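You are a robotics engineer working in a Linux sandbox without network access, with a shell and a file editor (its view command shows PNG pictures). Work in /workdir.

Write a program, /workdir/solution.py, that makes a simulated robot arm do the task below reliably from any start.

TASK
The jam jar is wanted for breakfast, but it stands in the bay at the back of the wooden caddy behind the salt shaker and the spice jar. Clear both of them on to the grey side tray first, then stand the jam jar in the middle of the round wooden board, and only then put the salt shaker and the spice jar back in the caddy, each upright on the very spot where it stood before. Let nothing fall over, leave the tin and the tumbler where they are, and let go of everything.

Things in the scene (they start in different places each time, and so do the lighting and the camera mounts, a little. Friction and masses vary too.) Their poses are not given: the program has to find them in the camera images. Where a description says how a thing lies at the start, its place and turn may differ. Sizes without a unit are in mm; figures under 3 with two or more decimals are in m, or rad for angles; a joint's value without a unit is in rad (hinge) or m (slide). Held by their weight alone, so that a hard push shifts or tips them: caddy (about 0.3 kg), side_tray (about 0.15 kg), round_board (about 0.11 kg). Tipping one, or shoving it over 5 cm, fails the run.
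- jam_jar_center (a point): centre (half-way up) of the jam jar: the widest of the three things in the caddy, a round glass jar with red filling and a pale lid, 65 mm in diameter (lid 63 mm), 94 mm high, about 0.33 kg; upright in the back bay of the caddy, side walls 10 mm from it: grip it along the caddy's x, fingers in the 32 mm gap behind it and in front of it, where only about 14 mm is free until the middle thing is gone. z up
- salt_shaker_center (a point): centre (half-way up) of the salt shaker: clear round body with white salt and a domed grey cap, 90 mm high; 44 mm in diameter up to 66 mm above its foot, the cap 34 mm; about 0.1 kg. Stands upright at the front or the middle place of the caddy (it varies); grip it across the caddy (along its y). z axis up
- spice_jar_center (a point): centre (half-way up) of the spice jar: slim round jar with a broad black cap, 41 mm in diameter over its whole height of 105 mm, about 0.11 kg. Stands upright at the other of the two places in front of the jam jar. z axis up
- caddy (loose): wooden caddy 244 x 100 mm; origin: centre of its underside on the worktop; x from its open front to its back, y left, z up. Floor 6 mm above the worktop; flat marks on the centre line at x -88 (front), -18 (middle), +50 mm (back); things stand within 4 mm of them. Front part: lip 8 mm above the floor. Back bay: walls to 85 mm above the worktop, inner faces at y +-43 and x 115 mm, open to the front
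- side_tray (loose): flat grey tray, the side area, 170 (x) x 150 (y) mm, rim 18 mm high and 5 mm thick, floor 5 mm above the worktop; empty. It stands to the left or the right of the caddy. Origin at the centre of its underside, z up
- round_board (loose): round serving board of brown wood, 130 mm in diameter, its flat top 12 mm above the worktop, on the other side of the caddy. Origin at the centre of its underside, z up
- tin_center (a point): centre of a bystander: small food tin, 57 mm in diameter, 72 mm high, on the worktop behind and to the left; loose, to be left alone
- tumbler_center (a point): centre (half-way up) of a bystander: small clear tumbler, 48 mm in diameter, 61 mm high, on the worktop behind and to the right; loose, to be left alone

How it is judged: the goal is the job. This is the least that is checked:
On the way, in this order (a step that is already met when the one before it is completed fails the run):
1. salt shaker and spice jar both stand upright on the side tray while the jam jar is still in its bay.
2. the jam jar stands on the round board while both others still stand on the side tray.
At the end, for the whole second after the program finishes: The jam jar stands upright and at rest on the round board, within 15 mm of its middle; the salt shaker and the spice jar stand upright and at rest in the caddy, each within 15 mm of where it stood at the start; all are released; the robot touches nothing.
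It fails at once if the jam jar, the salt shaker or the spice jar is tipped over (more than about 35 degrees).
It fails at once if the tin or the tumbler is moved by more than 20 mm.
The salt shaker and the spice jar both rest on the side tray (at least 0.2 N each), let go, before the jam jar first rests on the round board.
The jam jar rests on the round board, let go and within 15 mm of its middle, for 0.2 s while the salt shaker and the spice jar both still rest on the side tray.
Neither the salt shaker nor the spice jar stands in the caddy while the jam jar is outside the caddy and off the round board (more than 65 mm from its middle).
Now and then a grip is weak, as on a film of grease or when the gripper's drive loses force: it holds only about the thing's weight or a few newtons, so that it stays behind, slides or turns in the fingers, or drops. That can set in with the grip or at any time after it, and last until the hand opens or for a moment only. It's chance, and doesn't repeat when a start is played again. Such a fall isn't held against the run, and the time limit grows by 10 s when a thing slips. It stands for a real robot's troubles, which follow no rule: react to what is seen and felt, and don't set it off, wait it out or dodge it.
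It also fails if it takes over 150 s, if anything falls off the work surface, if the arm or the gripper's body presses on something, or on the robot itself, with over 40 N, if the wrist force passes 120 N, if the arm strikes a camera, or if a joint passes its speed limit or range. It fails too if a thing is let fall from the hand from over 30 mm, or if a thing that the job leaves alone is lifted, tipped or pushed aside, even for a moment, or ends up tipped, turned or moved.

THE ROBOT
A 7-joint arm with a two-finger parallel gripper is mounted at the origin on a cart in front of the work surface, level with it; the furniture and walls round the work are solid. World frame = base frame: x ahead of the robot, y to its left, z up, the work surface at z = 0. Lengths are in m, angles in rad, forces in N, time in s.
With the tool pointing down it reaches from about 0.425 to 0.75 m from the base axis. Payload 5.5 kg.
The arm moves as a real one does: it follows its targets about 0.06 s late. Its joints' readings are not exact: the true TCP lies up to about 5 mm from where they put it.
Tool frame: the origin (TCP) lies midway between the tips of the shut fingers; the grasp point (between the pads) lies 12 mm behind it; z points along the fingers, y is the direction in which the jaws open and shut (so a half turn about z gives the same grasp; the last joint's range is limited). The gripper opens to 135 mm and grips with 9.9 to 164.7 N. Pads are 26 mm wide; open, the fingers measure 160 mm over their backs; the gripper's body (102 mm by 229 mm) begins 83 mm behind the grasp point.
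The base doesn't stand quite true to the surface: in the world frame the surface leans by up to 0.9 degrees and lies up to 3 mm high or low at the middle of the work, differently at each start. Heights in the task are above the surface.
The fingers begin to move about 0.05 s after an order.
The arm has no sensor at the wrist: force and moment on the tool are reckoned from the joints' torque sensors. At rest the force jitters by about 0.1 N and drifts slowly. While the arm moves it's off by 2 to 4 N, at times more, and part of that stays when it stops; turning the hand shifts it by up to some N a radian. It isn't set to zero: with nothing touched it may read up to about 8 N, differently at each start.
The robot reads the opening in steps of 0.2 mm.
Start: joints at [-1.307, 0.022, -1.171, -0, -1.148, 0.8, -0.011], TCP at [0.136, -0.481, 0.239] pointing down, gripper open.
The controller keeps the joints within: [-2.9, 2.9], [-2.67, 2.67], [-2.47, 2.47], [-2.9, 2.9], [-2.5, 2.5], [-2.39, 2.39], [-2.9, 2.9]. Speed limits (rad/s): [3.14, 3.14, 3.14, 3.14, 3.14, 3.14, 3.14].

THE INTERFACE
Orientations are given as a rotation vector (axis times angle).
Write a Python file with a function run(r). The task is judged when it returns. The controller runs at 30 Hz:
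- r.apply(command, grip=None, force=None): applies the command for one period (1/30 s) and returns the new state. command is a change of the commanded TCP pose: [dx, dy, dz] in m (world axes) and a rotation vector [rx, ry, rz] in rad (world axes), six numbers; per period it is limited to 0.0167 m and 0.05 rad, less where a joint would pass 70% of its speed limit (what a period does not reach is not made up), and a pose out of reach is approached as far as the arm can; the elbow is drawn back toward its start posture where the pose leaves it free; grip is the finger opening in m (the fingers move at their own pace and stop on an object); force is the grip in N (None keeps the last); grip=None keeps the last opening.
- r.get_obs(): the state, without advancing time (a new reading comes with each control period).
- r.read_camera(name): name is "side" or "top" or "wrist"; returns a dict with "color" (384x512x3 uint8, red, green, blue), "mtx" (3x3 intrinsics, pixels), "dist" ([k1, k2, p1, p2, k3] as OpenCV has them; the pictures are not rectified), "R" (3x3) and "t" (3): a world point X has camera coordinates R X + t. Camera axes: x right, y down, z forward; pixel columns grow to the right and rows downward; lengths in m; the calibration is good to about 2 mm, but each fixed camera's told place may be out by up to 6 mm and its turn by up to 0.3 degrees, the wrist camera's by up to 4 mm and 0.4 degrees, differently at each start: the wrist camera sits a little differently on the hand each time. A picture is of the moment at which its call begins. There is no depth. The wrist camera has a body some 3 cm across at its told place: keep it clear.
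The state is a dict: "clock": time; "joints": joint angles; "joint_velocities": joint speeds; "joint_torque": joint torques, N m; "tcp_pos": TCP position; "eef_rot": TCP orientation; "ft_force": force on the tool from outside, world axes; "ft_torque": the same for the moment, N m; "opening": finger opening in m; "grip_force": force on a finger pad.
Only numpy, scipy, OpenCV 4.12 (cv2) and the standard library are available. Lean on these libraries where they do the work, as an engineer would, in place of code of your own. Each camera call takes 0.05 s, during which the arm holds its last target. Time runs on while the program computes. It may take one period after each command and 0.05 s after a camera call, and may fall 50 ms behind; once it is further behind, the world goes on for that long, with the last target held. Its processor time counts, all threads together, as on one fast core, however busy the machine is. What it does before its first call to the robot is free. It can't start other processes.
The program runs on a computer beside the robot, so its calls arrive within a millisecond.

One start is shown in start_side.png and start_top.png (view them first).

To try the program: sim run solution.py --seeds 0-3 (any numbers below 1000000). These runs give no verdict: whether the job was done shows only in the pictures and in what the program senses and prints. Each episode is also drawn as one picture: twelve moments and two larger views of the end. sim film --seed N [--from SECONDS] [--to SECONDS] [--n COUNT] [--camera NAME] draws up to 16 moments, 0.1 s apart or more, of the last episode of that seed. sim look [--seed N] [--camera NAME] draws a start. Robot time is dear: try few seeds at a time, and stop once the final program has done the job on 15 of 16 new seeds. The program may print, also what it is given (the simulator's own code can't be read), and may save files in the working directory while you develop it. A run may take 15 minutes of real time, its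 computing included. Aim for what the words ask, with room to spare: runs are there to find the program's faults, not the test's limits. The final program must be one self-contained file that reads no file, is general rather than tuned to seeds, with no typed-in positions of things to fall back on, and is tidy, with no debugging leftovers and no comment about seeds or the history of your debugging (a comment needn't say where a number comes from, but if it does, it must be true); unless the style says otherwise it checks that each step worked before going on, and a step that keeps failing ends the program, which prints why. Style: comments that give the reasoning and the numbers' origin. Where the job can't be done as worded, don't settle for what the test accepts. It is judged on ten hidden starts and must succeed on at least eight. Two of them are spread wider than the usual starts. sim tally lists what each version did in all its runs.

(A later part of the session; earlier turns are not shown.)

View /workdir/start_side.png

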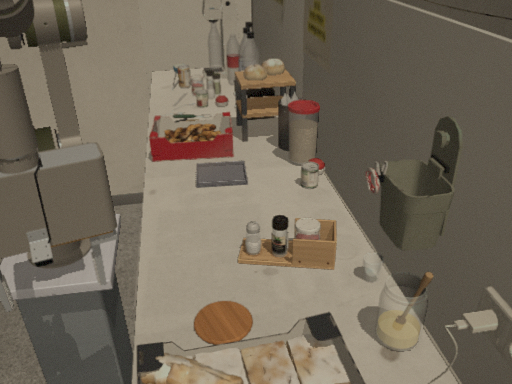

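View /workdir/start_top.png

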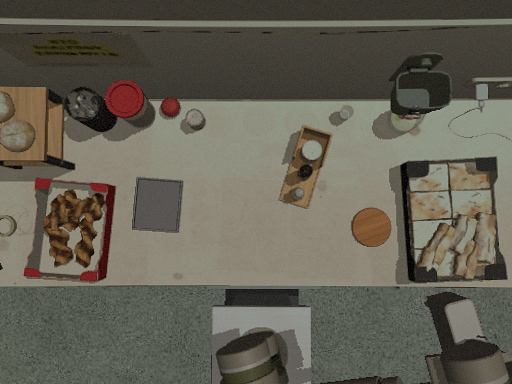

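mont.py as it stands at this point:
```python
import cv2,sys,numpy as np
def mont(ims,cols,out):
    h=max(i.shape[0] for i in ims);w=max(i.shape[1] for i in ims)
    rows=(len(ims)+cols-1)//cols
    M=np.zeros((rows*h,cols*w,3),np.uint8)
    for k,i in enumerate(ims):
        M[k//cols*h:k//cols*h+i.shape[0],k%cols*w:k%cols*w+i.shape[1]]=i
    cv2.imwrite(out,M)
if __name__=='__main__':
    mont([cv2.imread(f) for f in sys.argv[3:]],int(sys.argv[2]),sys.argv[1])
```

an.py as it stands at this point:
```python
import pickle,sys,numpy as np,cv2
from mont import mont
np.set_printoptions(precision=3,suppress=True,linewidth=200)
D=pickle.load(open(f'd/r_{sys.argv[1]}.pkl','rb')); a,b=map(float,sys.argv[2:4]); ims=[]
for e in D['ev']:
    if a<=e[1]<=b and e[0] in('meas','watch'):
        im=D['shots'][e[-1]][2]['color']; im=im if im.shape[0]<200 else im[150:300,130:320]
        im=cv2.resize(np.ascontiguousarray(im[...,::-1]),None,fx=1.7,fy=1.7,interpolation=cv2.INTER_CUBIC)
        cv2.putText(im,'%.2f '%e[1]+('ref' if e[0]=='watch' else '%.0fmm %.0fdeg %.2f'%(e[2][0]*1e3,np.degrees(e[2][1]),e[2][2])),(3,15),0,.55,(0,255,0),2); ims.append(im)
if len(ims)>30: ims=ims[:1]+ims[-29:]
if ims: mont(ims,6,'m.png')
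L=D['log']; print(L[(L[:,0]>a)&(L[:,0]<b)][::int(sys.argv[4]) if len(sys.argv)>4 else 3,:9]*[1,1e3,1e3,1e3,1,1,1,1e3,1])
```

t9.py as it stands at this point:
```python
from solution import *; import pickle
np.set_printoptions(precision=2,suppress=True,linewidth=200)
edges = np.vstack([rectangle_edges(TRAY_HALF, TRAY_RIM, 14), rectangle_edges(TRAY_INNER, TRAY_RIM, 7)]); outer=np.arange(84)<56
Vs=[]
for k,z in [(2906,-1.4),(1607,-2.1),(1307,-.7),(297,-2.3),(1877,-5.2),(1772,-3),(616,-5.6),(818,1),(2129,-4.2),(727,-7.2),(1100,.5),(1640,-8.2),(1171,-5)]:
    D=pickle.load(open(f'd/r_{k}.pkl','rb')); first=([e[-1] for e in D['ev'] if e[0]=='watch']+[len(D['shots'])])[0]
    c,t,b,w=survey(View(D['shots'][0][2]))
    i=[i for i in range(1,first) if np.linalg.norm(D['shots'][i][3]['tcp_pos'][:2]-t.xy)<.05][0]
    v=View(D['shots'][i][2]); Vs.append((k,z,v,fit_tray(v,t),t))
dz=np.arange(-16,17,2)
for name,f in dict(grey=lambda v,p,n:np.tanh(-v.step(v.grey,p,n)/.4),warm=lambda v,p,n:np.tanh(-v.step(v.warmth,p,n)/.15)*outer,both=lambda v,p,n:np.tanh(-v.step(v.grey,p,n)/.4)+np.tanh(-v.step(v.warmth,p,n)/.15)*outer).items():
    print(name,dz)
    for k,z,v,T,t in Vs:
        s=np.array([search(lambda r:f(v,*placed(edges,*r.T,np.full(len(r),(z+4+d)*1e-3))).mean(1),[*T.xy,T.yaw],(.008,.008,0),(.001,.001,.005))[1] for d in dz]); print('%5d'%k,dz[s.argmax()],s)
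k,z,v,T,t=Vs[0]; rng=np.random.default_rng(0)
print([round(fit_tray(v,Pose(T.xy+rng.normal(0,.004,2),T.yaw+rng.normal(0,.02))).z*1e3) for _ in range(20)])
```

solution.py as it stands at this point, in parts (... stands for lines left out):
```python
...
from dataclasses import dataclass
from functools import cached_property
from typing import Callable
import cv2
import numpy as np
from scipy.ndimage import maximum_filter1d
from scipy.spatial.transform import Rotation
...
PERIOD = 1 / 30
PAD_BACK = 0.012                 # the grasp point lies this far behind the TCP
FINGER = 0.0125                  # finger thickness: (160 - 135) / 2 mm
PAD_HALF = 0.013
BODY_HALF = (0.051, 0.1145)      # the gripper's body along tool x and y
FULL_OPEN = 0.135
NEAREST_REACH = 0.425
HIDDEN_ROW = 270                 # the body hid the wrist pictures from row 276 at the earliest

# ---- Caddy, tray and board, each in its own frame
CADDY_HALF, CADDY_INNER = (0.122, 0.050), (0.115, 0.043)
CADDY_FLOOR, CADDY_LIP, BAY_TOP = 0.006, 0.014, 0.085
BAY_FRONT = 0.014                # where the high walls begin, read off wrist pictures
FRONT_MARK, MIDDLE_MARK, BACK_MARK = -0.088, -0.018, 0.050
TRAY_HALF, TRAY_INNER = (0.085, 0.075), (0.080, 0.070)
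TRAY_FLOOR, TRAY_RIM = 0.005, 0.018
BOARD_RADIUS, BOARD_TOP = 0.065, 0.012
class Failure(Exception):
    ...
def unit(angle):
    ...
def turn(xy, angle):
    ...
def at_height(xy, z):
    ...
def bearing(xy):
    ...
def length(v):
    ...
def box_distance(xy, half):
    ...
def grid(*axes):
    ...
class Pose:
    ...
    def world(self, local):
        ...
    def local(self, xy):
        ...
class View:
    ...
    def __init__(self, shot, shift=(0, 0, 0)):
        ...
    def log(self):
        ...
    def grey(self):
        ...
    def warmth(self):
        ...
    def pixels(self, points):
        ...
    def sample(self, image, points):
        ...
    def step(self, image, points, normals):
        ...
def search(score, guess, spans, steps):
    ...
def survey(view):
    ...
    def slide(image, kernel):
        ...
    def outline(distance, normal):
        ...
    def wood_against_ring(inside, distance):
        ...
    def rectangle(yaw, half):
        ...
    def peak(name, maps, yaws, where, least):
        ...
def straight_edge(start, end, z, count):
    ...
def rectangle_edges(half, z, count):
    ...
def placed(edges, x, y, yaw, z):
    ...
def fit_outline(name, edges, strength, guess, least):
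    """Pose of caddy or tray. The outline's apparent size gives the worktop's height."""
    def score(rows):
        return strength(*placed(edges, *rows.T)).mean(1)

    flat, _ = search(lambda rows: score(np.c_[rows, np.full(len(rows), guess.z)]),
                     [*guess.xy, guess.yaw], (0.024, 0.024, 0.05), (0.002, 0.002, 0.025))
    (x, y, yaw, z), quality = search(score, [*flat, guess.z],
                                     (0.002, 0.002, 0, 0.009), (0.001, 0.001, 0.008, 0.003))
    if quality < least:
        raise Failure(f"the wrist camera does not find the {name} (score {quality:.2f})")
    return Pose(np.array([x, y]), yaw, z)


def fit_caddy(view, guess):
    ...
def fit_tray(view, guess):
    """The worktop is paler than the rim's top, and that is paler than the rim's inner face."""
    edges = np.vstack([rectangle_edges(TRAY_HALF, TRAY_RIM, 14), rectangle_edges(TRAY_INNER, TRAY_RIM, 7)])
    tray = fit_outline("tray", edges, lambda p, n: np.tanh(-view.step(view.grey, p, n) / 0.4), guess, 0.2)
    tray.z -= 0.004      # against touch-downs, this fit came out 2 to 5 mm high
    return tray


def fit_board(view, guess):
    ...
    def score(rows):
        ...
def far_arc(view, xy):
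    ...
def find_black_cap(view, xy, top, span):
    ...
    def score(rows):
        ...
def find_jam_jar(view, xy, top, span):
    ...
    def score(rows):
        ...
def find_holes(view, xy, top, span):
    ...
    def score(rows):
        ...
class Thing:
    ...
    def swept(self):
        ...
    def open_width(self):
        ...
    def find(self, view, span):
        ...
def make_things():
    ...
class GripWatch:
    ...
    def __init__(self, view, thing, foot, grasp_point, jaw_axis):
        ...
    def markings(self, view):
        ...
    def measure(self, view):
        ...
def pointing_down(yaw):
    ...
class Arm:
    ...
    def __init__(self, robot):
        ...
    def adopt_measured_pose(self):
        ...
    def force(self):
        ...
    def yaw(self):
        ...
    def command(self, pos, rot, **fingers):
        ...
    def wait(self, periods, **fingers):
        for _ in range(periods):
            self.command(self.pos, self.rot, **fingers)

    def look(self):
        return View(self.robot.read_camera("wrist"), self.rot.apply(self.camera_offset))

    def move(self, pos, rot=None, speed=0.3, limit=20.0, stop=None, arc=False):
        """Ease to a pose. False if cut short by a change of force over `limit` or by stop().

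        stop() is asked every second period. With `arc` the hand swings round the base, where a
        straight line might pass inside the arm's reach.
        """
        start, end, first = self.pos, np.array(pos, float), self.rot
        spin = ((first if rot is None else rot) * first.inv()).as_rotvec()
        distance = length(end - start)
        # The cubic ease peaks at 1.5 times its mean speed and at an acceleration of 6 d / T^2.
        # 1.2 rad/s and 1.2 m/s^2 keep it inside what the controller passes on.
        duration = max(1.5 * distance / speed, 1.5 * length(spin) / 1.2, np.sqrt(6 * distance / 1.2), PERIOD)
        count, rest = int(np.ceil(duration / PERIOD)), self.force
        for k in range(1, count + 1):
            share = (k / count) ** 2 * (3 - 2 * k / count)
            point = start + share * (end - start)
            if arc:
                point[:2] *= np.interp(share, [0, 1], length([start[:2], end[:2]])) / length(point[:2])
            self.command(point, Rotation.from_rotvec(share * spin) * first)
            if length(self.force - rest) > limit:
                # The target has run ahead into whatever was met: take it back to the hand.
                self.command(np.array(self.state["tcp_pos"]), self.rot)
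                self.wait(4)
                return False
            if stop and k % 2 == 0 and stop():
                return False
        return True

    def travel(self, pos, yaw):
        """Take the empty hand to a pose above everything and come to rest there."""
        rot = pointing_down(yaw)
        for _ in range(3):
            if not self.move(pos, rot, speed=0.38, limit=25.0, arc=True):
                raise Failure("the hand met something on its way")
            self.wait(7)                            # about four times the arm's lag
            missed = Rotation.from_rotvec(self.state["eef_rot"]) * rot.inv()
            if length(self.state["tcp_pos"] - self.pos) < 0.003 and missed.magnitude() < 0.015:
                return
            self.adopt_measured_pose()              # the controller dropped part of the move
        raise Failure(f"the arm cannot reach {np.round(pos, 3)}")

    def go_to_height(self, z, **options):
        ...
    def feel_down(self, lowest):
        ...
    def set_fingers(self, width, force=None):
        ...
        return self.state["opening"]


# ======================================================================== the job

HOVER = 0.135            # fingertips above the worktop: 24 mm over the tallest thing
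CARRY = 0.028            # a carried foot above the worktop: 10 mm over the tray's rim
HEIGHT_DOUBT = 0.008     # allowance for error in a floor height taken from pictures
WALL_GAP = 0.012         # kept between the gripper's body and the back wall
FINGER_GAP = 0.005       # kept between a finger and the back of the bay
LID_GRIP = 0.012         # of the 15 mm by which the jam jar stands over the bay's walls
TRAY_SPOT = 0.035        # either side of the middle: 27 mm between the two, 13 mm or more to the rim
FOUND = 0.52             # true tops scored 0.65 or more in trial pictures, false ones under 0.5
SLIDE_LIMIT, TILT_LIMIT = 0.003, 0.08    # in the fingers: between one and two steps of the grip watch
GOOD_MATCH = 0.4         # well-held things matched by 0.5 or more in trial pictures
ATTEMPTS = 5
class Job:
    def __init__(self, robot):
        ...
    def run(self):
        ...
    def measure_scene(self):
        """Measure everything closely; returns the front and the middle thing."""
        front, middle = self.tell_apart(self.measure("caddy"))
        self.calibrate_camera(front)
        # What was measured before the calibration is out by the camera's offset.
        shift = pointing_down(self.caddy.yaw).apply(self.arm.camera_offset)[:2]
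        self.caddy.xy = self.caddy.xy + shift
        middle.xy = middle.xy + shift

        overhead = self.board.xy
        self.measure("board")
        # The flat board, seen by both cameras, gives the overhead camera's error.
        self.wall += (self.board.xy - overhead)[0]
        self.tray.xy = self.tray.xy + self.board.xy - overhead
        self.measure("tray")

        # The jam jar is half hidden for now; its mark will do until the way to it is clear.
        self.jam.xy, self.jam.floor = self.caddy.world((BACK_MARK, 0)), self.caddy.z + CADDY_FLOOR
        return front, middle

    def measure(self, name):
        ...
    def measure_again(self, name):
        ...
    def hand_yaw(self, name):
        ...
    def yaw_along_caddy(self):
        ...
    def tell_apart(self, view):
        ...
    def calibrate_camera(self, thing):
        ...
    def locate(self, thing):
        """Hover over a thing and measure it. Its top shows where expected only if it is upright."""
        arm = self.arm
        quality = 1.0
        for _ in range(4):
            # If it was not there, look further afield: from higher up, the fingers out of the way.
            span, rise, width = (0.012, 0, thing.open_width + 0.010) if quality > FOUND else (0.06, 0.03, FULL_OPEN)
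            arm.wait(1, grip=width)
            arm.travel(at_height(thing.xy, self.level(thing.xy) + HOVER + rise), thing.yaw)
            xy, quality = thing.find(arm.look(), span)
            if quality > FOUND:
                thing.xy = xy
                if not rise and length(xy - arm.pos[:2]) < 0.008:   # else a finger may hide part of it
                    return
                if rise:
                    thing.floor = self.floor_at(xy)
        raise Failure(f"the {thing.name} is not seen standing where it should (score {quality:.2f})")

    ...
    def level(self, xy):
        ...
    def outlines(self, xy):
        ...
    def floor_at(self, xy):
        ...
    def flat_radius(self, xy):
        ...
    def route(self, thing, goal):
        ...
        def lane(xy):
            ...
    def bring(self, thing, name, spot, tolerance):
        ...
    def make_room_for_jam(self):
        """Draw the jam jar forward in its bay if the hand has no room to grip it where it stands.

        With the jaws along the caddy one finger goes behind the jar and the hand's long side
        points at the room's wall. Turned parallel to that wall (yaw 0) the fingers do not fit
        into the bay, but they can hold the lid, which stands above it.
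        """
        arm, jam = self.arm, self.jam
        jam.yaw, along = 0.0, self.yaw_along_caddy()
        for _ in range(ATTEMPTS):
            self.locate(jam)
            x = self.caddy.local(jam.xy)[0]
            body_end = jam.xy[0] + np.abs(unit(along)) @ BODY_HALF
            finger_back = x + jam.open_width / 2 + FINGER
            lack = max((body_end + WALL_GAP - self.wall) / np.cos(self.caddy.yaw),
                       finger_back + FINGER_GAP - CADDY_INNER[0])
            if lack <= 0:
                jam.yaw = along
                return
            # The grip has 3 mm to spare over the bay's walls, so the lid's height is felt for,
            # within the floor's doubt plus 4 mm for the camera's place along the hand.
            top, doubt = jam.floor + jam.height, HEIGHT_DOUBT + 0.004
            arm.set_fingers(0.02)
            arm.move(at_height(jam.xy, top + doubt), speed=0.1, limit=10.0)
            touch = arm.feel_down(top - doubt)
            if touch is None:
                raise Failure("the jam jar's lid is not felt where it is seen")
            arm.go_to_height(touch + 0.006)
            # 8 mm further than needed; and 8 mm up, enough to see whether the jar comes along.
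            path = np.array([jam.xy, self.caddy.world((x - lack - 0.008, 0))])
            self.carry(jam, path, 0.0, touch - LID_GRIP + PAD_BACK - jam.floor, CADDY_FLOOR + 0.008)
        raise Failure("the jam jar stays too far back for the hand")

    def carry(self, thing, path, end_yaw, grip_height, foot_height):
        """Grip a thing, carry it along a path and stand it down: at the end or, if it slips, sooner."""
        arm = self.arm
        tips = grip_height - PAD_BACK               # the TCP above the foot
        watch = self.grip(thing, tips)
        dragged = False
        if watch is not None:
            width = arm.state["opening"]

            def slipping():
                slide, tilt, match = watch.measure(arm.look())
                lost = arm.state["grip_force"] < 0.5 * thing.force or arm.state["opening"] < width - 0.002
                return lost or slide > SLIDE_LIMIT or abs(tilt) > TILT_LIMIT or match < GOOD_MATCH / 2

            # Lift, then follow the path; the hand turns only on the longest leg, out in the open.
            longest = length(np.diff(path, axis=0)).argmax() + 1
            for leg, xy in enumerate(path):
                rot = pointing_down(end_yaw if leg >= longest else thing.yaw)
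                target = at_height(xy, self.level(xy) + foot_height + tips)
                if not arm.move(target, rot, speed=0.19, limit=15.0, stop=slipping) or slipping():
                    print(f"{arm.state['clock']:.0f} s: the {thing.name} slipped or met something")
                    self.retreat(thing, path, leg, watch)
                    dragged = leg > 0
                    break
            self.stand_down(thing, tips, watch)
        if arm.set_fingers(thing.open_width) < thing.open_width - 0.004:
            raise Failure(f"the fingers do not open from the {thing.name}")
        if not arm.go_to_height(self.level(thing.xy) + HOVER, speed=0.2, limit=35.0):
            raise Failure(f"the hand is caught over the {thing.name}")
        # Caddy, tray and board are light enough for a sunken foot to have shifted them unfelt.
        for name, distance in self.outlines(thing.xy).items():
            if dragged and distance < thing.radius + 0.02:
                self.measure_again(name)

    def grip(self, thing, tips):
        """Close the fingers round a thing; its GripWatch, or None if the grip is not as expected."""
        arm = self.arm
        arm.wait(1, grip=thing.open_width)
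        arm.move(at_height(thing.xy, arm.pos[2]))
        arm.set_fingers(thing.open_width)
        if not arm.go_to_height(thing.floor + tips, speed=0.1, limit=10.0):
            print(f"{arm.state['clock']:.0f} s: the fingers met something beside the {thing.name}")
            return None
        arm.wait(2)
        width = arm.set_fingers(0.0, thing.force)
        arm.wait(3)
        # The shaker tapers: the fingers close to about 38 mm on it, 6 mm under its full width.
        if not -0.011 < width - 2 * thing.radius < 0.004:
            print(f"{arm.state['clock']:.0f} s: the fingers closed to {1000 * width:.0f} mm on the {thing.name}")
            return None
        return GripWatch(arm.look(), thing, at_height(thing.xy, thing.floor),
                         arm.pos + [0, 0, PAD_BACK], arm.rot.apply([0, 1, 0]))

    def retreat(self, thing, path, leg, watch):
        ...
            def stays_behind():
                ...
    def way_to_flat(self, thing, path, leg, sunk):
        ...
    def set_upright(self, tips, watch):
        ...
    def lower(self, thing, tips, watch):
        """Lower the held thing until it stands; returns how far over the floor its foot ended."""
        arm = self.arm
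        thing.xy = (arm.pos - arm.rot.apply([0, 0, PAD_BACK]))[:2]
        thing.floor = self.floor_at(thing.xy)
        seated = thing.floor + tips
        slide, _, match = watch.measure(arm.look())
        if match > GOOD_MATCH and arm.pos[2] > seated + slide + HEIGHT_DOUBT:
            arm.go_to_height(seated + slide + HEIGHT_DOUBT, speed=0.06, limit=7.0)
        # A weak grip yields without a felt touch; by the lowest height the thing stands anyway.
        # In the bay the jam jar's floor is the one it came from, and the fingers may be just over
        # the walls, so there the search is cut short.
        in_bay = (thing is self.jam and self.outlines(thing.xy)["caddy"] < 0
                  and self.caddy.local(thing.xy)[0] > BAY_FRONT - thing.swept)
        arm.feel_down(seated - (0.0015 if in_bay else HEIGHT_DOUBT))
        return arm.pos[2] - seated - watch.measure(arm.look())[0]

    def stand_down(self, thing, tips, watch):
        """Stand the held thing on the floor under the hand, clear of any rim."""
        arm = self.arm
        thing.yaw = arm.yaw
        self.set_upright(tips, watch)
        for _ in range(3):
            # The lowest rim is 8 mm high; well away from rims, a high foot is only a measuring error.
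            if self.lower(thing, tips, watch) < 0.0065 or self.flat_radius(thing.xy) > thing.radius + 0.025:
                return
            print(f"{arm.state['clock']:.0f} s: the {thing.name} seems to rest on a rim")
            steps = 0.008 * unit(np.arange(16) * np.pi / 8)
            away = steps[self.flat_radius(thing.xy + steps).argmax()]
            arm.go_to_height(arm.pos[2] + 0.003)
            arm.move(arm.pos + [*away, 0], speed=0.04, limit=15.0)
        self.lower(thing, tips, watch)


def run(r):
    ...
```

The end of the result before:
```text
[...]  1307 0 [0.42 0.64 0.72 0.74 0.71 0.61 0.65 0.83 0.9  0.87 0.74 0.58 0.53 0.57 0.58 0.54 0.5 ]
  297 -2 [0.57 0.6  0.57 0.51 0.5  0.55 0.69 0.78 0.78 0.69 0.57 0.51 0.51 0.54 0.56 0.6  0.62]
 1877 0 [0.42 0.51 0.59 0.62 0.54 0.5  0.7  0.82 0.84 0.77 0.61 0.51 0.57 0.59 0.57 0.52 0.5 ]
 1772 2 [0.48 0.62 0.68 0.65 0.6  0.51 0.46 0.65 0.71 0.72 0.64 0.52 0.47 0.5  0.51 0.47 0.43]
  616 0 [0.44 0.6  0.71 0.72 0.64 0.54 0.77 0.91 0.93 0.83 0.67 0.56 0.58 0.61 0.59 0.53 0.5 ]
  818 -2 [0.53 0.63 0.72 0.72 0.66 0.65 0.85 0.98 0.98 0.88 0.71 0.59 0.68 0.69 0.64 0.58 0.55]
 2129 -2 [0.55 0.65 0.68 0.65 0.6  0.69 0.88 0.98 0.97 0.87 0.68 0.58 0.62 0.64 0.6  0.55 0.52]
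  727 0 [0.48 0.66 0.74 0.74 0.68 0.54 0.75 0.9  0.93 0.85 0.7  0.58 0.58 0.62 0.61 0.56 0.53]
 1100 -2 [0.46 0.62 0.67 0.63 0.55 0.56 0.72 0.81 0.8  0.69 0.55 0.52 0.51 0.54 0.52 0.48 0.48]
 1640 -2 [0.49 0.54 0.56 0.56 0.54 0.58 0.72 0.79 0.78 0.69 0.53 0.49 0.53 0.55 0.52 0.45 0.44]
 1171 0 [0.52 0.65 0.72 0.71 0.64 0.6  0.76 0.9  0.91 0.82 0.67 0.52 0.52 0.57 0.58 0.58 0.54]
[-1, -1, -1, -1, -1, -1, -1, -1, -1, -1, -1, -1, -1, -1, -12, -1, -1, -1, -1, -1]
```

```bash
cd /workdir; python3 - <<'E'
s=open('solution.py').read()
def rep(a,b):
    global s
    assert s.count(a)==1,a
    s=s.replace(a,b)
rep('''    (x, y, yaw, z), quality = search(score, [*flat, guess.z],
                                     (0.002, 0.002, 0, 0.009), (0.001, 0.001, 0.008, 0.003))
''','''    # At a wrong height the first pass may be a rim's width out, so the second searches that far.
    (x, y, yaw, z), quality = search(score, [*flat, guess.z],
                                     (0.006, 0.006, 0.024, 0.010), (0.001, 0.001, 0.012, 0.002))
''')
rep('''    tray = fit_outline("tray", edges, lambda p, n: np.tanh(-view.step(view.grey, p, n) / 0.4), guess, 0.2)
    tray.z -= 0.004      # against touch-downs, this fit came out 2 to 5 mm high
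    return tray
''','''    edges[:, 2] += 0.004     # without this the worktop comes out 2 to 5 mm higher than by touch
    return fit_outline("tray", edges, lambda p, n: np.tanh(-view.step(view.grey, p, n) / 0.4), guess, 0.2)
''')
rep('''        overhead = self.board.xy
''','''        self.board.z = self.tray.z = self.caddy.z
        overhead = self.board.xy
''')
rep("HEIGHT_DOUBT = 0.008     # allowance for error in a floor height taken from pictures","HEIGHT_DOUBT = 0.012     # allowance for error in a height from pictures, which is mostly under 4 mm")
rep('''            # The grip has 3 mm to spare over the bay's walls, so the lid's height is felt for,
            # within the floor's doubt plus 4 mm for the camera's place along the hand.
            top, doubt = jam.floor + jam.height, HEIGHT_DOUBT + 0.004
''','''            # The grip has 3 mm to spare over the bay's walls, so the lid's height is felt for.
            top = jam.floor + jam.height
''')
rep("top + doubt","top + HEIGHT_DOUBT"); rep("top - doubt","top - HEIGHT_DOUBT")
rep('''                    dragged = leg > 0
                    break
            self.stand_down(thing, tips, watch)
''','''                    self.stand_after_slip(thing, tips, watch)
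                    dragged = leg > 0
                    break
            else:
                self.stand_at_goal(thing, tips, watch)
''')
rep('''        thing.xy = (arm.pos - arm.rot.apply([0, 0, PAD_BACK]))[:2]
''','''        thing.xy, thing.yaw = (arm.pos - arm.rot.apply([0, 0, PAD_BACK]))[:2], arm.yaw
''')
rep('''    def stand_down(self, thing, tips, watch):
        """Stand the held thing on the floor under the hand, clear of any rim."""
        arm = self.arm
        thing.yaw = arm.yaw
''','''    def stand_at_goal(self, thing, tips, watch):
        """Stand the thing down. A floor felt higher than it looked is believed from then on."""
        error = self.lower(thing, tips, watch)
        for name in ("tray", "board"):
            if error > 0.004 and self.outlines(thing.xy)[name] < 0:
                getattr(self, name).z += error
                thing.floor += error

    def stand_after_slip(self, thing, tips, watch):
        """Stand the thing on the floor under the hand, upright and clear of any rim."""
        arm = self.arm
''')
rep('''            span, rise, width = (0.012, 0, thing.open_width + 0.010) if quality > FOUND else (0.06, 0.03, FULL_OPEN)
''','''            close_look = (0.012, 0, thing.open_width + 0.010)
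            span, rise, width = close_look if quality > FOUND else (0.06, 0.03, FULL_OPEN)
''')
open('solution.py','w').write(s)
E
cat > t9.py <<'E'
from solution import *; import pickle,time
rng=np.random.default_rng(0)
for k,z in [(2906,-1.4),(1607,-2.1),(1307,-.7),(297,-2.3),(1877,-5.2),(1772,-3),(616,-5.6),(818,1),(2129,-4.2),(727,-7.2),(1100,.5),(1640,-8.2),(1171,-5)]:
    D=pickle.load(open(f'd/r_{k}.pkl','rb')); first=([e[-1] for e in D['ev'] if e[0]=='watch']+[len(D['shots'])])[0]
    c,t,b,w=survey(View(D['shots'][0][2]))
    i=[i for i in range(1,first) if np.linalg.norm(D['shots'][i][3]['tcp_pos'][:2]-t.xy)<.05][0]
    v=View(D['shots'][i][2]); t0=time.process_time(); T=fit_tray(v,t); dt=time.process_time()-t0; vc=View(D['shots'][1][2]); C=fit_caddy(vc,c)
    P=lambda T,z:Pose(T.xy+rng.normal(0,.005,2),T.yaw+rng.normal(0,.02),z)
    print(k,z,'%.2f'%dt,[round(fit_tray(v,P(T,z*1e-3+rng.uniform(-.007,.007))).z*1e3) for _ in range(14)],[round(fit_caddy(vc,P(C,0)).z*1e3) for _ in range(6)])
E
python3 t9.py
```

```text
2906 -1.4 0.35 [-1, -1, -1, -1, -1, -1, -1, -1, -1, -1, -1, -1, -1, -1] [1, 1, 1, 1, 1, 1]
1607 -2.1 0.52 [-2, -2, -2, -2, -2, -2, -2, -2, -2, -2, -2, -2, -2, -2] [-3, -3, -3, -3, -3, -3]
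1307 -0.7 0.33 [1, 0, 1, 0, 1, 0, 0, 1, 1, 0, 1, 1, 1, 0] [-1, -1, -1, -1, -1, -1]
297 -2.3 0.50 [-2, -2, -2, -2, -2, -2, -2, -2, -2, -2, -2, -2, -2, -2] [0, 0, 0, 0, 0, 0]
1877 -5.2 0.45 [-5, -5, -5, -5, -5, -5, -5, -5, -5, -5, -5, -5, -5, -5] [-6, -6, -6, -6, -6, -6]
1772 -3 0.52 [-2, -2, -2, -2, -2, -2, -2, -2, -2, -2, -2, -2, -2, -2] [-7, -7, -7, -7, -7, -7]
616 -5.6 0.38 [-5, -5, -5, -5, -5, -5, -5, -5, -5, -5, -5, -5, -5, -5] [-6, -6, -6, -6, -6, -6]
818 1 0.46 [2, 1, 1, 1, 2, 1, 2, 2, 2, 1, 1, 1, 1, 1] [-2, -2, -2, -2, -2, -2]
2129 -4.2 0.33 [-4, -4, -4, -4, -4, -4, -4, -4, -4, -4, -4, -4, -4, -4] [-2, -2, -2, -2, -2, -2]
727 -7.2 0.36 [-7, -7, -7, -7, -7, -7, -7, -7, -7, -7, -7, -7, -7, -7] [-3, -3, -3, -4, -4, -3]
1100 0.5 0.44 [0, 0, 0, 0, 0, 0, 0, 0, 0, 0, 0, 0, 0, 0] [-1, -1, -1, -1, -1, -1]
1640 -8.2 0.45 [-8, -8, -8, -8, -8, -8, -8, -8, -8, -8, -8, -8, -8, -8] [-5, -5, -5, -5, -5, -5]
1171 -5 0.50 [-4, -4, -4, -4, -4, -4, -4, -4, -4, -4, -4, -4, -4, -4] [-5, -4, -5, -5, -4, -4]
```

```bash
cd /workdir; sim run solution.py --seeds 2000-2003; sim run solution.py --seeds 2004-2007
```

```text
seed 2000: ran (83.72 s, 1.62 s of it while the program computed)
  peaks (forces smoothed over 0.04 s; joint_speed as a share of its limit): {'wrist_N': 11.65, 'joint_speed': 0.56}
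  printed:
    25 s: the salt shaker stands on the tray, 0.6 mm from its spot
    38 s: the spice jar stands on the tray, 1.0 mm from its spot
    54 s: the jam jar stands on the board, 1.0 mm from its spot
    68 s: the spice jar stands on the caddy, 0.9 mm from its spot
    80 s: the salt shaker stands on the caddy, 0.5 mm from its spot
    Done.
seed 2001: ran (93.36 s, 1.68 s of it while the program computed)
  peaks (forces smoothed over 0.04 s; joint_speed as a share of its limit): {'wrist_N': 13.2, 'joint_speed': 0.54}
  printed:
    25 s: the salt shaker stands on the tray, 1.1 mm from its spot
    37 s: the spice jar stands on the tray, 1.5 mm from its spot
    48 s: the jam jar slipped or met something
    65 s: the jam jar stands on the board, 1.2 mm from its spot
    78 s: the spice jar stands on the caddy, 1.7 mm from its spot
    90 s: the salt shaker stands on the caddy, 1.6 mm from its spot
    Done.
seed 2002: ran (92.14 s, 1.19 s of it while the program computed)
  peaks (forces smoothed over 0.04 s; joint_speed as a share of its limit): {'wrist_N': 10.59, 'joint_speed': 0.46}
  printed:
    28 s: the salt shaker stands on the tray, 0.5 mm from its spot
    43 s: the spice jar stands on the tray, 0.2 mm from its spot
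    58 s: the jam jar stands on the board, 0.2 mm from its spot
    73 s: the spice jar stands on the caddy, 0.4 mm from its spot
    88 s: the salt shaker stands on the caddy, 0.6 mm from its spot
    Done.
seed 2003: ran (89.25 s, 1.45 s of it while the program computed)
  peaks (forces smoothed over 0.04 s; joint_speed as a share of its limit): {'wrist_N': 16.76, 'joint_speed': 0.53}
  printed:
    24 s: the salt shaker stands on the tray, 1.4 mm from its spot
    36 s: the spice jar stands on the tray, 1.4 mm from its spot
    61 s: the jam jar stands on the board, 1.8 mm from its spot
    73 s: the spice jar stands on the caddy, 1.5 mm from its spot
    85 s: the salt shaker stands on the caddy, 1.8 mm from its spot
    Done.
seed 2000 drawn, picture: /workdir/pics/film_31_2000.png
seed 2001 drawn, picture: /workdir/pics/film_31_2001.png
seed 2002 drawn, picture: /workdir/pics/film_31_2002.png
seed 2003 drawn, picture: /workdir/pics/film_31_2003.png
4 run
seed 2004: ran (84.28 s, 1.36 s of it while the program computed)
  peaks (forces smoothed over 0.04 s; joint_speed as a share of its limit): {'wrist_N': 11.14, 'joint_speed': 0.56}
  printed:
    25 s: the salt shaker stands on the tray, 0.6 mm from its spot
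    38 s: the spice jar stands on the tray, 0.3 mm from its spot
    54 s: the jam jar stands on the board, 1.0 mm from its spot
    68 s: the spice jar stands on the caddy, 1.0 mm from its spot
    80 s: the salt shaker stands on the caddy, 0.6 mm from its spot
    Done.
seed 2005: ran (90.37 s, 1.52 s of it while the program computed)
  peaks (forces smoothed over 0.04 s; joint_speed as a share of its limit): {'wrist_N': 12.9, 'joint_speed': 0.62}
  printed:
    26 s: the salt shaker stands on the tray, 1.8 mm from its spot
    39 s: the spice jar stands on the tray, 3.0 mm from its spot
    46 s: the jam jar slipped or met something
    59 s: the jam jar stands on the board, 0.6 mm from its spot
    73 s: the spice jar stands on the caddy, 2.7 mm from its spot
    87 s: the salt shaker stands on the caddy, 1.7 mm from its spot
    Done.
seed 2006: ran (76.55 s, 1.55 s of it while the program computed)
  peaks (forces smoothed over 0.04 s; joint_speed as a share of its limit): {'wrist_N': 14.09, 'joint_speed': 0.54}
  printed:
    23 s: the salt shaker stands on the tray, 0.5 mm from its spot
    34 s: the spice jar stands on the tray, 0.5 mm from its spot
    50 s: the jam jar stands on the board, 0.7 mm from its spot
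    62 s: the spice jar stands on the caddy, 1.4 mm from its spot
    73 s: the salt shaker stands on the caddy, 0.6 mm from its spot
    Done.
seed 2007: ran (82.46 s, 1.38 s of it while the program computed)
  peaks (forces smoothed over 0.04 s; joint_speed as a share of its limit): {'wrist_N': 13.19, 'joint_speed': 0.6}
  printed:
    24 s: the spice jar stands on the tray, 1.2 mm from its spot
    37 s: the salt shaker stands on the tray, 1.1 mm from its spot
    53 s: the jam jar stands on the board, 1.8 mm from its spot
    67 s: the salt shaker stands on the caddy, 1.2 mm from its spot
    79 s: the spice jar stands on the caddy, 1.3 mm from its spot
    Done.
seed 2004 drawn, picture: /workdir/pics/film_35_2004.png
seed 2005 drawn, picture: /workdir/pics/film_35_2005.png
seed 2006 drawn, picture: /workdir/pics/film_35_2006.png
seed 2007 drawn, picture: /workdir/pics/film_35_2007.png
4 run
```

```bash
cd /workdir; a=$(sim film --seed 2001 --from 46.6 --to 49.4 --n 8 --camera wrist | awk '{print $2}'); b=$(sim film --seed 2005 --from 44.6 --to 47.4 --n 8 --camera wrist| awk '{print $2}'); python3 mont.py m.png 1 $a $b; sim run solution.py --seeds 2008-2011; sim run solution.py --seeds 2012-2015
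```

View /workdir/m.png

```text
seed 2008: ran (84.07 s, 1.3 s of it while the program computed)
  peaks (forces smoothed over 0.04 s; joint_speed as a share of its limit): {'wrist_N': 12.39, 'joint_speed': 0.52}
  printed:
    25 s: the spice jar stands on the tray, 0.2 mm from its spot
    38 s: the salt shaker stands on the tray, 0.8 mm from its spot
    54 s: the jam jar stands on the board, 0.1 mm from its spot
    68 s: the salt shaker stands on the caddy, 0.4 mm from its spot
    80 s: the spice jar stands on the caddy, 0.5 mm from its spot
    Done.
seed 2009: ran (95.31 s, 1.84 s of it while the program computed)
  peaks (forces smoothed over 0.04 s; joint_speed as a share of its limit): {'wrist_N': 12.96, 'joint_speed': 0.56}
  printed:
    30 s: the salt shaker stands on the tray, 1.1 mm from its spot
    45 s: the spice jar stands on the tray, 0.5 mm from its spot
    61 s: the jam jar stands on the board, 2.6 mm from its spot
    77 s: the spice jar stands on the caddy, 1.0 mm from its spot
    92 s: the salt shaker stands on the caddy, 1.2 mm from its spot
    Done.
seed 2010: ran (75.96 s, 1.38 s of it while the program computed)
  peaks (forces smoothed over 0.04 s; joint_speed as a share of its limit): {'wrist_N': 9.26, 'joint_speed': 0.54}
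  printed:
    24 s: the salt shaker stands on the tray, 0.6 mm from its spot
    34 s: the spice jar stands on the tray, 1.2 mm from its spot
    50 s: the jam jar stands on the board, 2.0 mm from its spot
    61 s: the spice jar stands on the caddy, 0.8 mm from its spot
    72 s: the salt shaker stands on the caddy, 0.4 mm from its spot
    Done.
seed 2011: ran (72.79 s, 1.41 s of it while the program computed)
  peaks (forces smoothed over 0.04 s; joint_speed as a share of its limit): {'wrist_N': 14.38, 'joint_speed': 0.59}
  printed:
    25 s: the spice jar stands on the tray, 2.2 mm from its spot
    38 s: the salt shaker stands on the tray, 1.3 mm from its spot
    45 s: the jam jar slipped or met something
    51 s: the jam jar slipped or met something
    58 s: the jam jar slipped or met something
    64 s: the jam jar slipped or met something
    70 s: the jam jar slipped or met something
    Stopped: the jam jar stays too far back for the hand.
seed 2008 drawn, picture: /workdir/pics/film_39_2008.png
seed 2009 drawn, picture: /workdir/pics/film_39_2009.png
seed 2010 drawn, picture: /workdir/pics/film_39_2010.png
seed 2011 drawn, picture: /workdir/pics/film_39_2011.png
4 run
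seed 2012: ran (80.91 s, 1.29 s of it while the program computed)
  peaks (forces smoothed over 0.04 s; joint_speed as a share of its limit): {'wrist_N': 10.7, 'joint_speed': 0.57}
  printed:
    23 s: the spice jar stands on the tray, 1.1 mm from its spot
    36 s: the salt shaker stands on the tray, 0.7 mm from its spot
    52 s: the jam jar stands on the board, 1.0 mm from its spot
    66 s: the salt shaker stands on the caddy, 0.8 mm from its spot
    77 s: the spice jar stands on the caddy, 1.0 mm from its spot
    Done.
seed 2013: ran (83.71 s, 1.27 s of it while the program computed)
  peaks (forces smoothed over 0.04 s; joint_speed as a share of its limit): {'wrist_N': 11.87, 'joint_speed': 0.54}
  printed:
    25 s: the salt shaker stands on the tray, 1.1 mm from its spot
    37 s: the spice jar stands on the tray, 0.5 mm from its spot
    54 s: the jam jar stands on the board, 0.3 mm from its spot
    67 s: the spice jar stands on the caddy, 0.6 mm from its spot
    80 s: the salt shaker stands on the caddy, 0.9 mm from its spot
    Done.
seed 2014: ran (83.25 s, 1.52 s of it while the program computed)
  peaks (forces smoothed over 0.04 s; joint_speed as a share of its limit): {'wrist_N': 11.64, 'joint_speed': 0.55}
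  printed:
    25 s: the salt shaker stands on the tray, 0.9 mm from its spot
    38 s: the spice jar stands on the tray, 1.5 mm from its spot
    53 s: the jam jar stands on the board, 1.7 mm from its spot
    67 s: the spice jar stands on the caddy, 1.6 mm from its spot
    79 s: the salt shaker stands on the caddy, 1.3 mm from its spot
    Done.
seed 2015: ran (91.96 s, 1.79 s of it while the program computed)
  peaks (forces smoothed over 0.04 s; joint_speed as a share of its limit): {'wrist_N': 11.02, 'joint_speed': 0.55}
  printed:
    25 s: the salt shaker stands on the tray, 0.6 mm from its spot
    38 s: the spice jar stands on the tray, 1.2 mm from its spot
    61 s: the jam jar stands on the board, 1.1 mm from its spot
    75 s: the spice jar stands on the caddy, 0.9 mm from its spot
    88 s: the salt shaker stands on the caddy, 0.6 mm from its spot
    Done.
seed 2012 drawn, picture: /workdir/pics/film_43_2012.png
seed 2013 drawn, picture: /workdir/pics/film_43_2013.png
seed 2014 drawn, picture: /workdir/pics/film_43_2014.png
seed 2015 drawn, picture: /workdir/pics/film_43_2015.png
4 run
```

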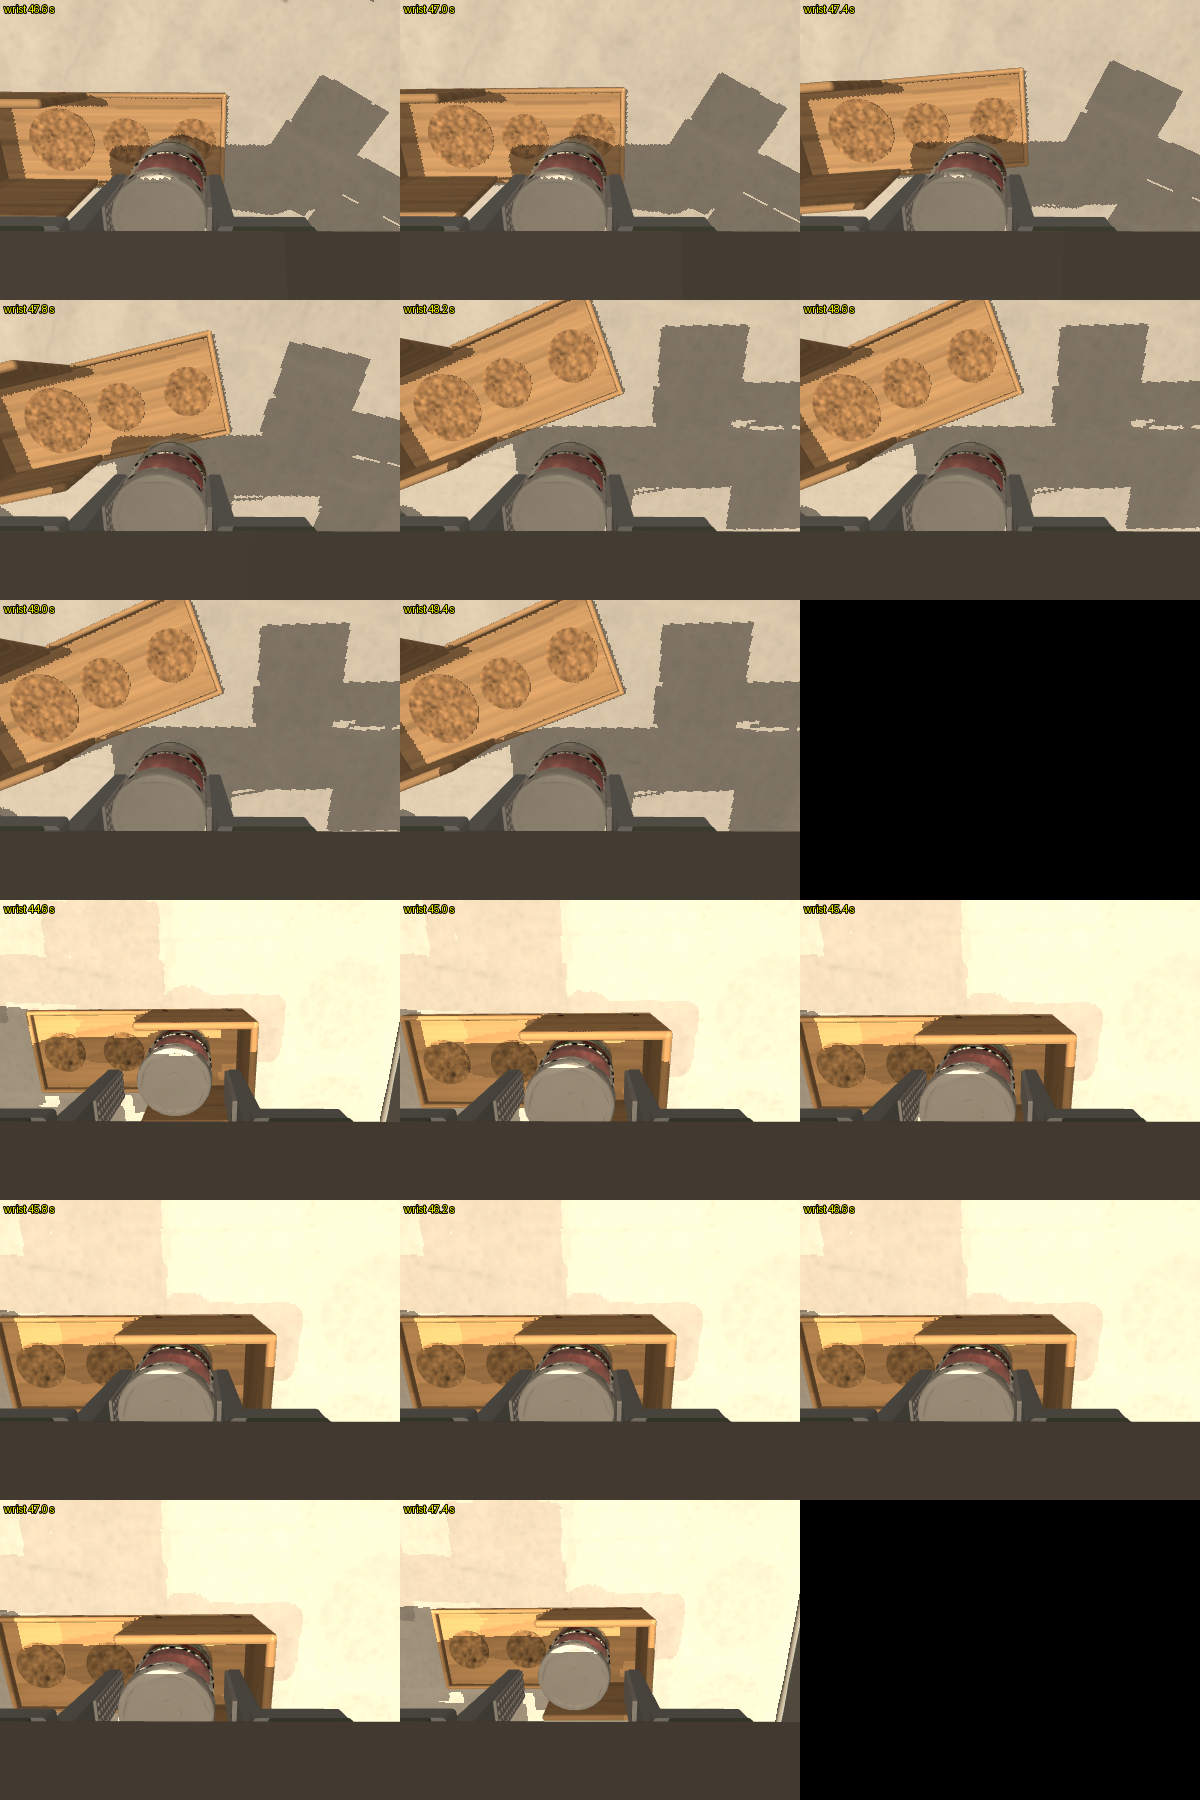

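```bash
cd /workdir; cp solution.py v15of16.py; (cat solution.py rec.py; cat <<'E'
ATTEMPTS=2
def _r(s):
    s.measure_scene(); s.make_room_for_jam()
def _r2(s):
    f,m=s.measure_scene(); o=TRAY_SPOT*unit(s.hand_yaw("tray")-s.tray.yaw); s.bring(f,"tray",o,.01); s.bring(m,"tray",-o,.01); s.make_room_for_jam()
Job.run=_r2
E
) > dev.py; sim run dev.py --seeds 2011 | tee o.txt; k=$(grep saved o.txt | awk '{print $2}'); python3 an.py $k 43 52 3 | cut -c1-80 | head -40
```

View /workdir/m.png

```text
seed 2011: ran (54.23 s, 1.43 s of it while the program computed)
  peaks (forces smoothed over 0.04 s; joint_speed as a share of its limit): {'wrist_N': 14.7, 'joint_speed': 0.59}
  printed:
    t 11.9 cam [ 0.6 -0.8  0. ] wall 0.831 ('caddy', array([503.3, -12.7]), -15.7, -5.0) ('tray', array([400.1, 346.6]), 13.3, -1.8) ('board', array([ 357.5, -262. ]), 0.0, -3.5) [('spice jar', array([-83.5,  -3. ])), ('salt shaker', array([-17.9,  -0.4]))]
    25 s: the spice jar stands on the tray, 2.2 mm from its spot
    38 s: the salt shaker stands on the tray, 1.5 mm from its spot
    45 s: the jam jar slipped or met something
    51 s: the jam jar slipped or met something
    Stopped: the jam jar stays too far back for the hand.
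    find [('spi', 0.95), ('spi', 0.98), ('spi', 0.96), ('spi', 0.93), ('sal', 0.84), ('sal', 0.91), ('jam', 0.95), ('jam', 0.93), ('jam', 0.93)]
    touch [-0.7, 0.4, 3.4, -8.5, 3.4, -8.3]
    min match [['spi', 0.9], ['sal', 0.98], ['jam', 0.99], ['jam', 0.99]]
    saved 1429
seed 2011 drawn, picture: /workdir/pics/film_44_2011.png
1 run
[[ 43.008 560.475 -31.178  98.42  -11.221   6.085  17.457  20.001   7.192]
 [ 43.108 560.48  -31.129  98.469 -11.473   6.055  16.029  20.001   6.829]
 [ 43.208 561.5   -31.244  99.435  -9.088   1.394   2.968  20.001   0.   ]
 [ 43.308 562.128 -31.284 100.849  -9.726   1.706   2.85   29.559   0.   ]
 [ 43.408 561.92  -31.239 102.06  -10.177   1.829   2.211  48.498   0.   ]
 [ 43.508 561.39  -31.234 102.922  -9.121   3.317   1.043  68.499   0.   ]
 [ 43.608 560.887 -31.225 103.38   -9.723   2.607   0.682  81.066   0.   ]
 [ 43.708 560.704 -31.196 103.676  -9.847   2.697   1.365  82.836   0.   ]
 [ 43.808 560.498 -31.204 103.776  -9.768   2.942   1.38   83.013   0.   ]
 [ 43.908 560.519 -31.166 103.776  -9.7     2.666   2.461  83.013   0.   ]
 [ 44.008 558.274 -31.033  98.909  -8.028   2.892   2.405  83.013   0.   ]
 [ 44.108 559.091 -31.09   92.458  -8.137   3.093   1.749  83.013   0.   ]
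 [ 44.208 559.98  -31.132  89.927  -8.789   3.566   2.035  83.013   0.   ]
 [ 44.308 560.055 -31.144  88.858  -7.77    3.44    2.049  73.455   0.   ]
 [ 44.408 560.249 -31.33   88.428  -9.156   4.717  11.102  62.304  45.023]
 [ 44.508 560.285 -31.317  88.412 -10.211   5.659  13.     62.304  45.03 ]
 [ 44.658 560.298 -31.343  88.415 -10.188   5.877  13.12   62.304  45.03 ]
 [ 44.858 560.249 -31.323  88.423 -10.608   5.716   9.02   62.304  45.017]
 [ 44.958 560.673 -31.358  88.715  -9.895   3.422  -2.555  62.304  44.986]
 [ 45.058 560.627 -31.413  88.49   -8.345   3.402  -2.768  62.304  44.986]
 [ 45.158 560.621 -31.389  88.476  -8.834   3.54   -2.724  61.95   89.984]
 [ 45.358 560.624 -31.414  88.493  -8.823   3.387  -2.576  61.95   89.985]
 [ 45.458 560.616 -31.416  88.531  -8.842   3.462  -2.645  61.95   89.984]
 [ 45.558 560.686 -31.393  88.448  -8.81    4.186   6.56   61.95   90.004]
 [ 45.658 560.652 -31.415  88.43   -9.568   4.339  10.676  61.95   90.019]
 [ 45.758 560.674 -31.384  88.437 -10.079   3.843   2.223  61.95   89.995]
 [ 45.908 561.212 -31.37   88.963  -8.521   3.324  -2.237  62.658   8.228]
 [ 46.008 561.324 -31.429  89.69   -9.654   3.026   1.173  76.995   0.   ]
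 [ 46.108 561.156 -31.403  89.964  -9.619   3.63    0.881  82.305   0.   ]
 [ 46.208 561.143 -31.425  90.098  -9.258   3.733   0.71   82.836   0.   ]
 [ 46.308 561.171 -31.393  90.425  -9.325   3.79   -0.293  83.013   0.   ]
 [ 46.408 560.909 -31.394  95.101  -7.469   3.052  -0.074  83.013   0.   ]
 [ 46.508 559.889 -31.718 104.809  -8.464   1.521   0.709  83.013   0.   ]
 [ 46.608 559.817 -31.924 117.272  -8.891   1.965   1.274  83.013   0.   ]
 [ 46.708 560.441 -32.03  127.444  -7.752   2.867   1.747  83.013   0.   ]
 [ 46.808 560.637 -32.036 130.021  -9.001   2.672   0.714  87.438   0.   ]
 [ 46.908 560.671 -31.99  130.364  -9.547   2.944   0.927  92.394   0.   ]
 [ 47.008 560.706 -32.005 130.652  -9.14    3.176   1.187  92.925   0.   ]
 [ 47.158 560.722 -32.029 130.928  -9.831   3.95    0.787  88.677   0.   ]
 [ 47.258 560.693 -31.981 131.022  -9.59    3.622   0.882  71.154   0.   ]
```

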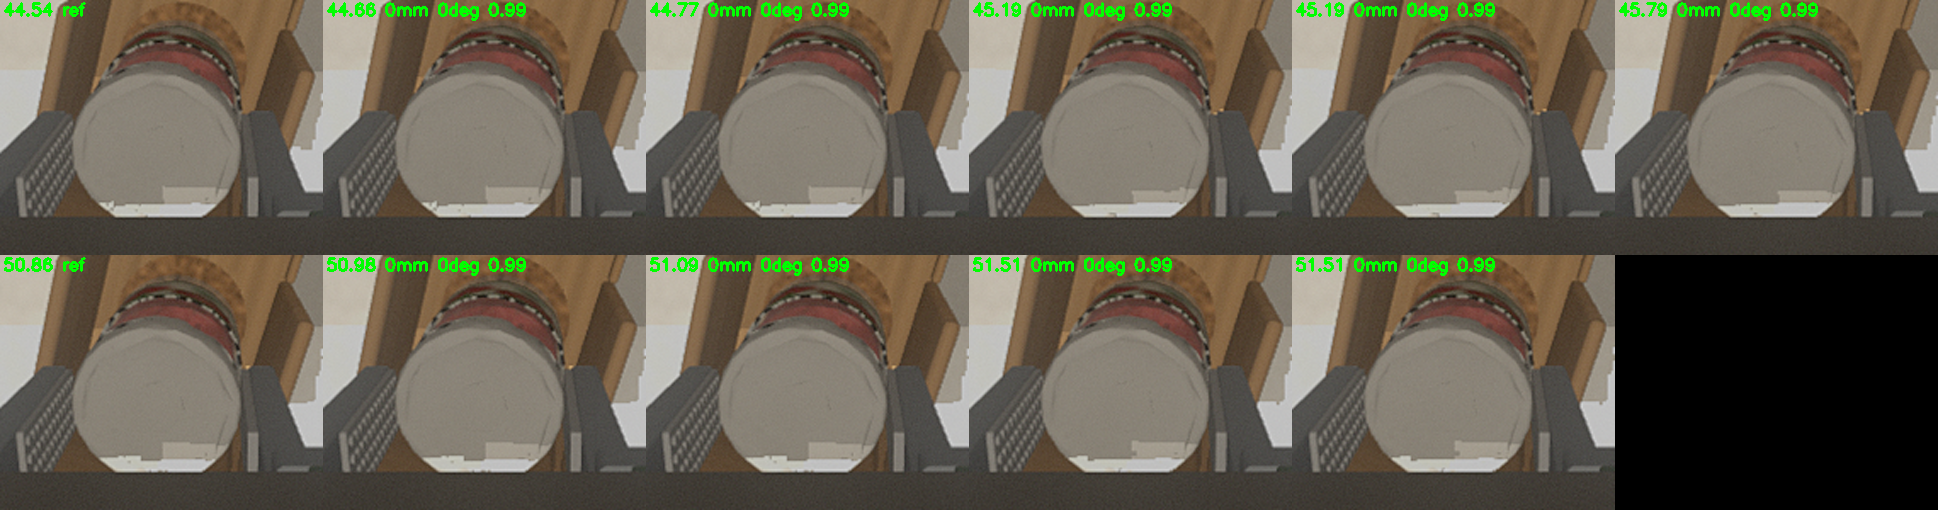

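```bash
cd /workdir; python3 - <<'E'
s=open('solution.py').read()
def rep(a,b):
    global s
    assert s.count(a)==1,a
    s=s.replace(a,b)
a=s.index("            def slipping():"); b=s.index("            # Lift, then follow")
s=s[:a]+'''            def trouble():
                slide, tilt, match = watch.measure(arm.look())
                if arm.state["grip_force"] < 0.5 * thing.force or arm.state["opening"] < width - 0.002:
                    return "the grip has weakened"
                if slide > SLIDE_LIMIT or abs(tilt) > TILT_LIMIT or match < GOOD_MATCH / 2:
                    return f"it has slid {1000 * slide:.0f} mm and turned {np.degrees(tilt):.0f} degrees"
                return None

'''+s[b:]
rep('''                if not arm.move(target, rot, speed=0.19, limit=15.0, stop=slipping) or slipping():
                    print(f"{arm.state['clock']:.0f} s: the {thing.name} slipped or met something")
''','''                if not arm.move(target, rot, speed=0.19, stop=trouble) or trouble():
                    print(f"{arm.state['clock']:.0f} s: standing the {thing.name} down early: "
                          f"{trouble() or 'a knock or a passing slip'}")
''')
rep("speed=0.3, limit=20.0, stop","speed=0.3, limit=SOLID, stop")
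rep("speed=0.38, limit=25.0, arc","speed=0.38, arc")
rep("speed=0.2, limit=35.0)","speed=0.2)")
rep("HIDDEN_ROW = ","""# A change of force that means something solid: under the 40 N allowed, and over what motion,
# a turn of the hand and taking up a load add to the reading (about 15 N together).
SOLID = 30.0
HIDDEN_ROW = """)
rep('''        arm.wait(2)
        width = arm.set_fingers(0.0''','''        arm.wait(6)                                 # still sinking, it would press the thing down
        width = arm.set_fingers(0.0''')
open('solution.py','w').write(s)
E
grep -n slipping solution.py; sim run solution.py --seeds 2011; sim run solution.py --seeds 3000-3003
```

```text
seed 2011: ran (93.32 s, 0.9 s of it while the program computed)
  peaks (forces smoothed over 0.04 s; joint_speed as a share of its limit): {'wrist_N': 14.69, 'joint_speed': 0.59}
  printed:
    24 s: the spice jar stands on the tray, 2.2 mm from its spot
    38 s: the salt shaker stands on the tray, 1.5 mm from its spot
    62 s: the jam jar stands on the board, 0.6 mm from its spot
    77 s: the salt shaker stands on the caddy, 1.0 mm from its spot
    90 s: the spice jar stands on the caddy, 1.9 mm from its spot
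    Done.
seed 2011 drawn, picture: /workdir/pics/film_45_2011.png
1 run
seed 3000: ran (78.45 s, 1.48 s of it while the program computed)
  peaks (forces smoothed over 0.04 s; joint_speed as a share of its limit): {'wrist_N': 11.24, 'joint_speed': 0.52}
  printed:
    23 s: the salt shaker stands on the tray, 0.4 mm from its spot
    35 s: the spice jar stands on the tray, 1.6 mm from its spot
    51 s: the jam jar stands on the board, 2.9 mm from its spot
    64 s: the spice jar stands on the caddy, 1.6 mm from its spot
    75 s: the salt shaker stands on the caddy, 1.1 mm from its spot
    Done.
seed 3001: ran (95.98 s, 1.47 s of it while the program computed)
  peaks (forces smoothed over 0.04 s; joint_speed as a share of its limit): {'wrist_N': 10.74, 'joint_speed': 0.47}
  printed:
    29 s: the salt shaker stands on the tray, 0.1 mm from its spot
    44 s: the spice jar stands on the tray, 1.0 mm from its spot
    60 s: the jam jar stands on the board, 1.2 mm from its spot
    77 s: the spice jar stands on the caddy, 1.7 mm from its spot
    92 s: the salt shaker stands on the caddy, 0.8 mm from its spot
    Done.
seed 3002: ran (81.28 s, 1.15 s of it while the program computed)
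  peaks (forces smoothed over 0.04 s; joint_speed as a share of its limit): {'wrist_N': 12.1, 'joint_speed': 0.43}
  printed:
    24 s: the salt shaker stands on the tray, 0.5 mm from its spot
    36 s: the spice jar stands on the tray, 0.5 mm from its spot
    52 s: the jam jar stands on the board, 2.1 mm from its spot
    65 s: the spice jar stands on the caddy, 0.9 mm from its spot
    77 s: the salt shaker stands on the caddy, 0.6 mm from its spot
    Done.
seed 3003: ran (81.88 s, 1.33 s of it while the program computed)
  peaks (forces smoothed over 0.04 s; joint_speed as a share of its limit): {'wrist_N': 11.88, 'joint_speed': 0.51}
  printed:
    25 s: the salt shaker stands on the tray, 1.1 mm from its spot
    37 s: the spice jar stands on the tray, 1.0 mm from its spot
    53 s: the jam jar stands on the board, 1.2 mm from its spot
    66 s: the spice jar stands on the caddy, 1.2 mm from its spot
    78 s: the salt shaker stands on the caddy, 0.9 mm from its spot
    Done.
seed 3000 drawn, picture: /workdir/pics/film_49_3000.png
seed 3001 drawn, picture: /workdir/pics/film_49_3001.png
seed 3002 drawn, picture: /workdir/pics/film_49_3002.png
seed 3003 drawn, picture: /workdir/pics/film_49_3003.png
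4 run
```

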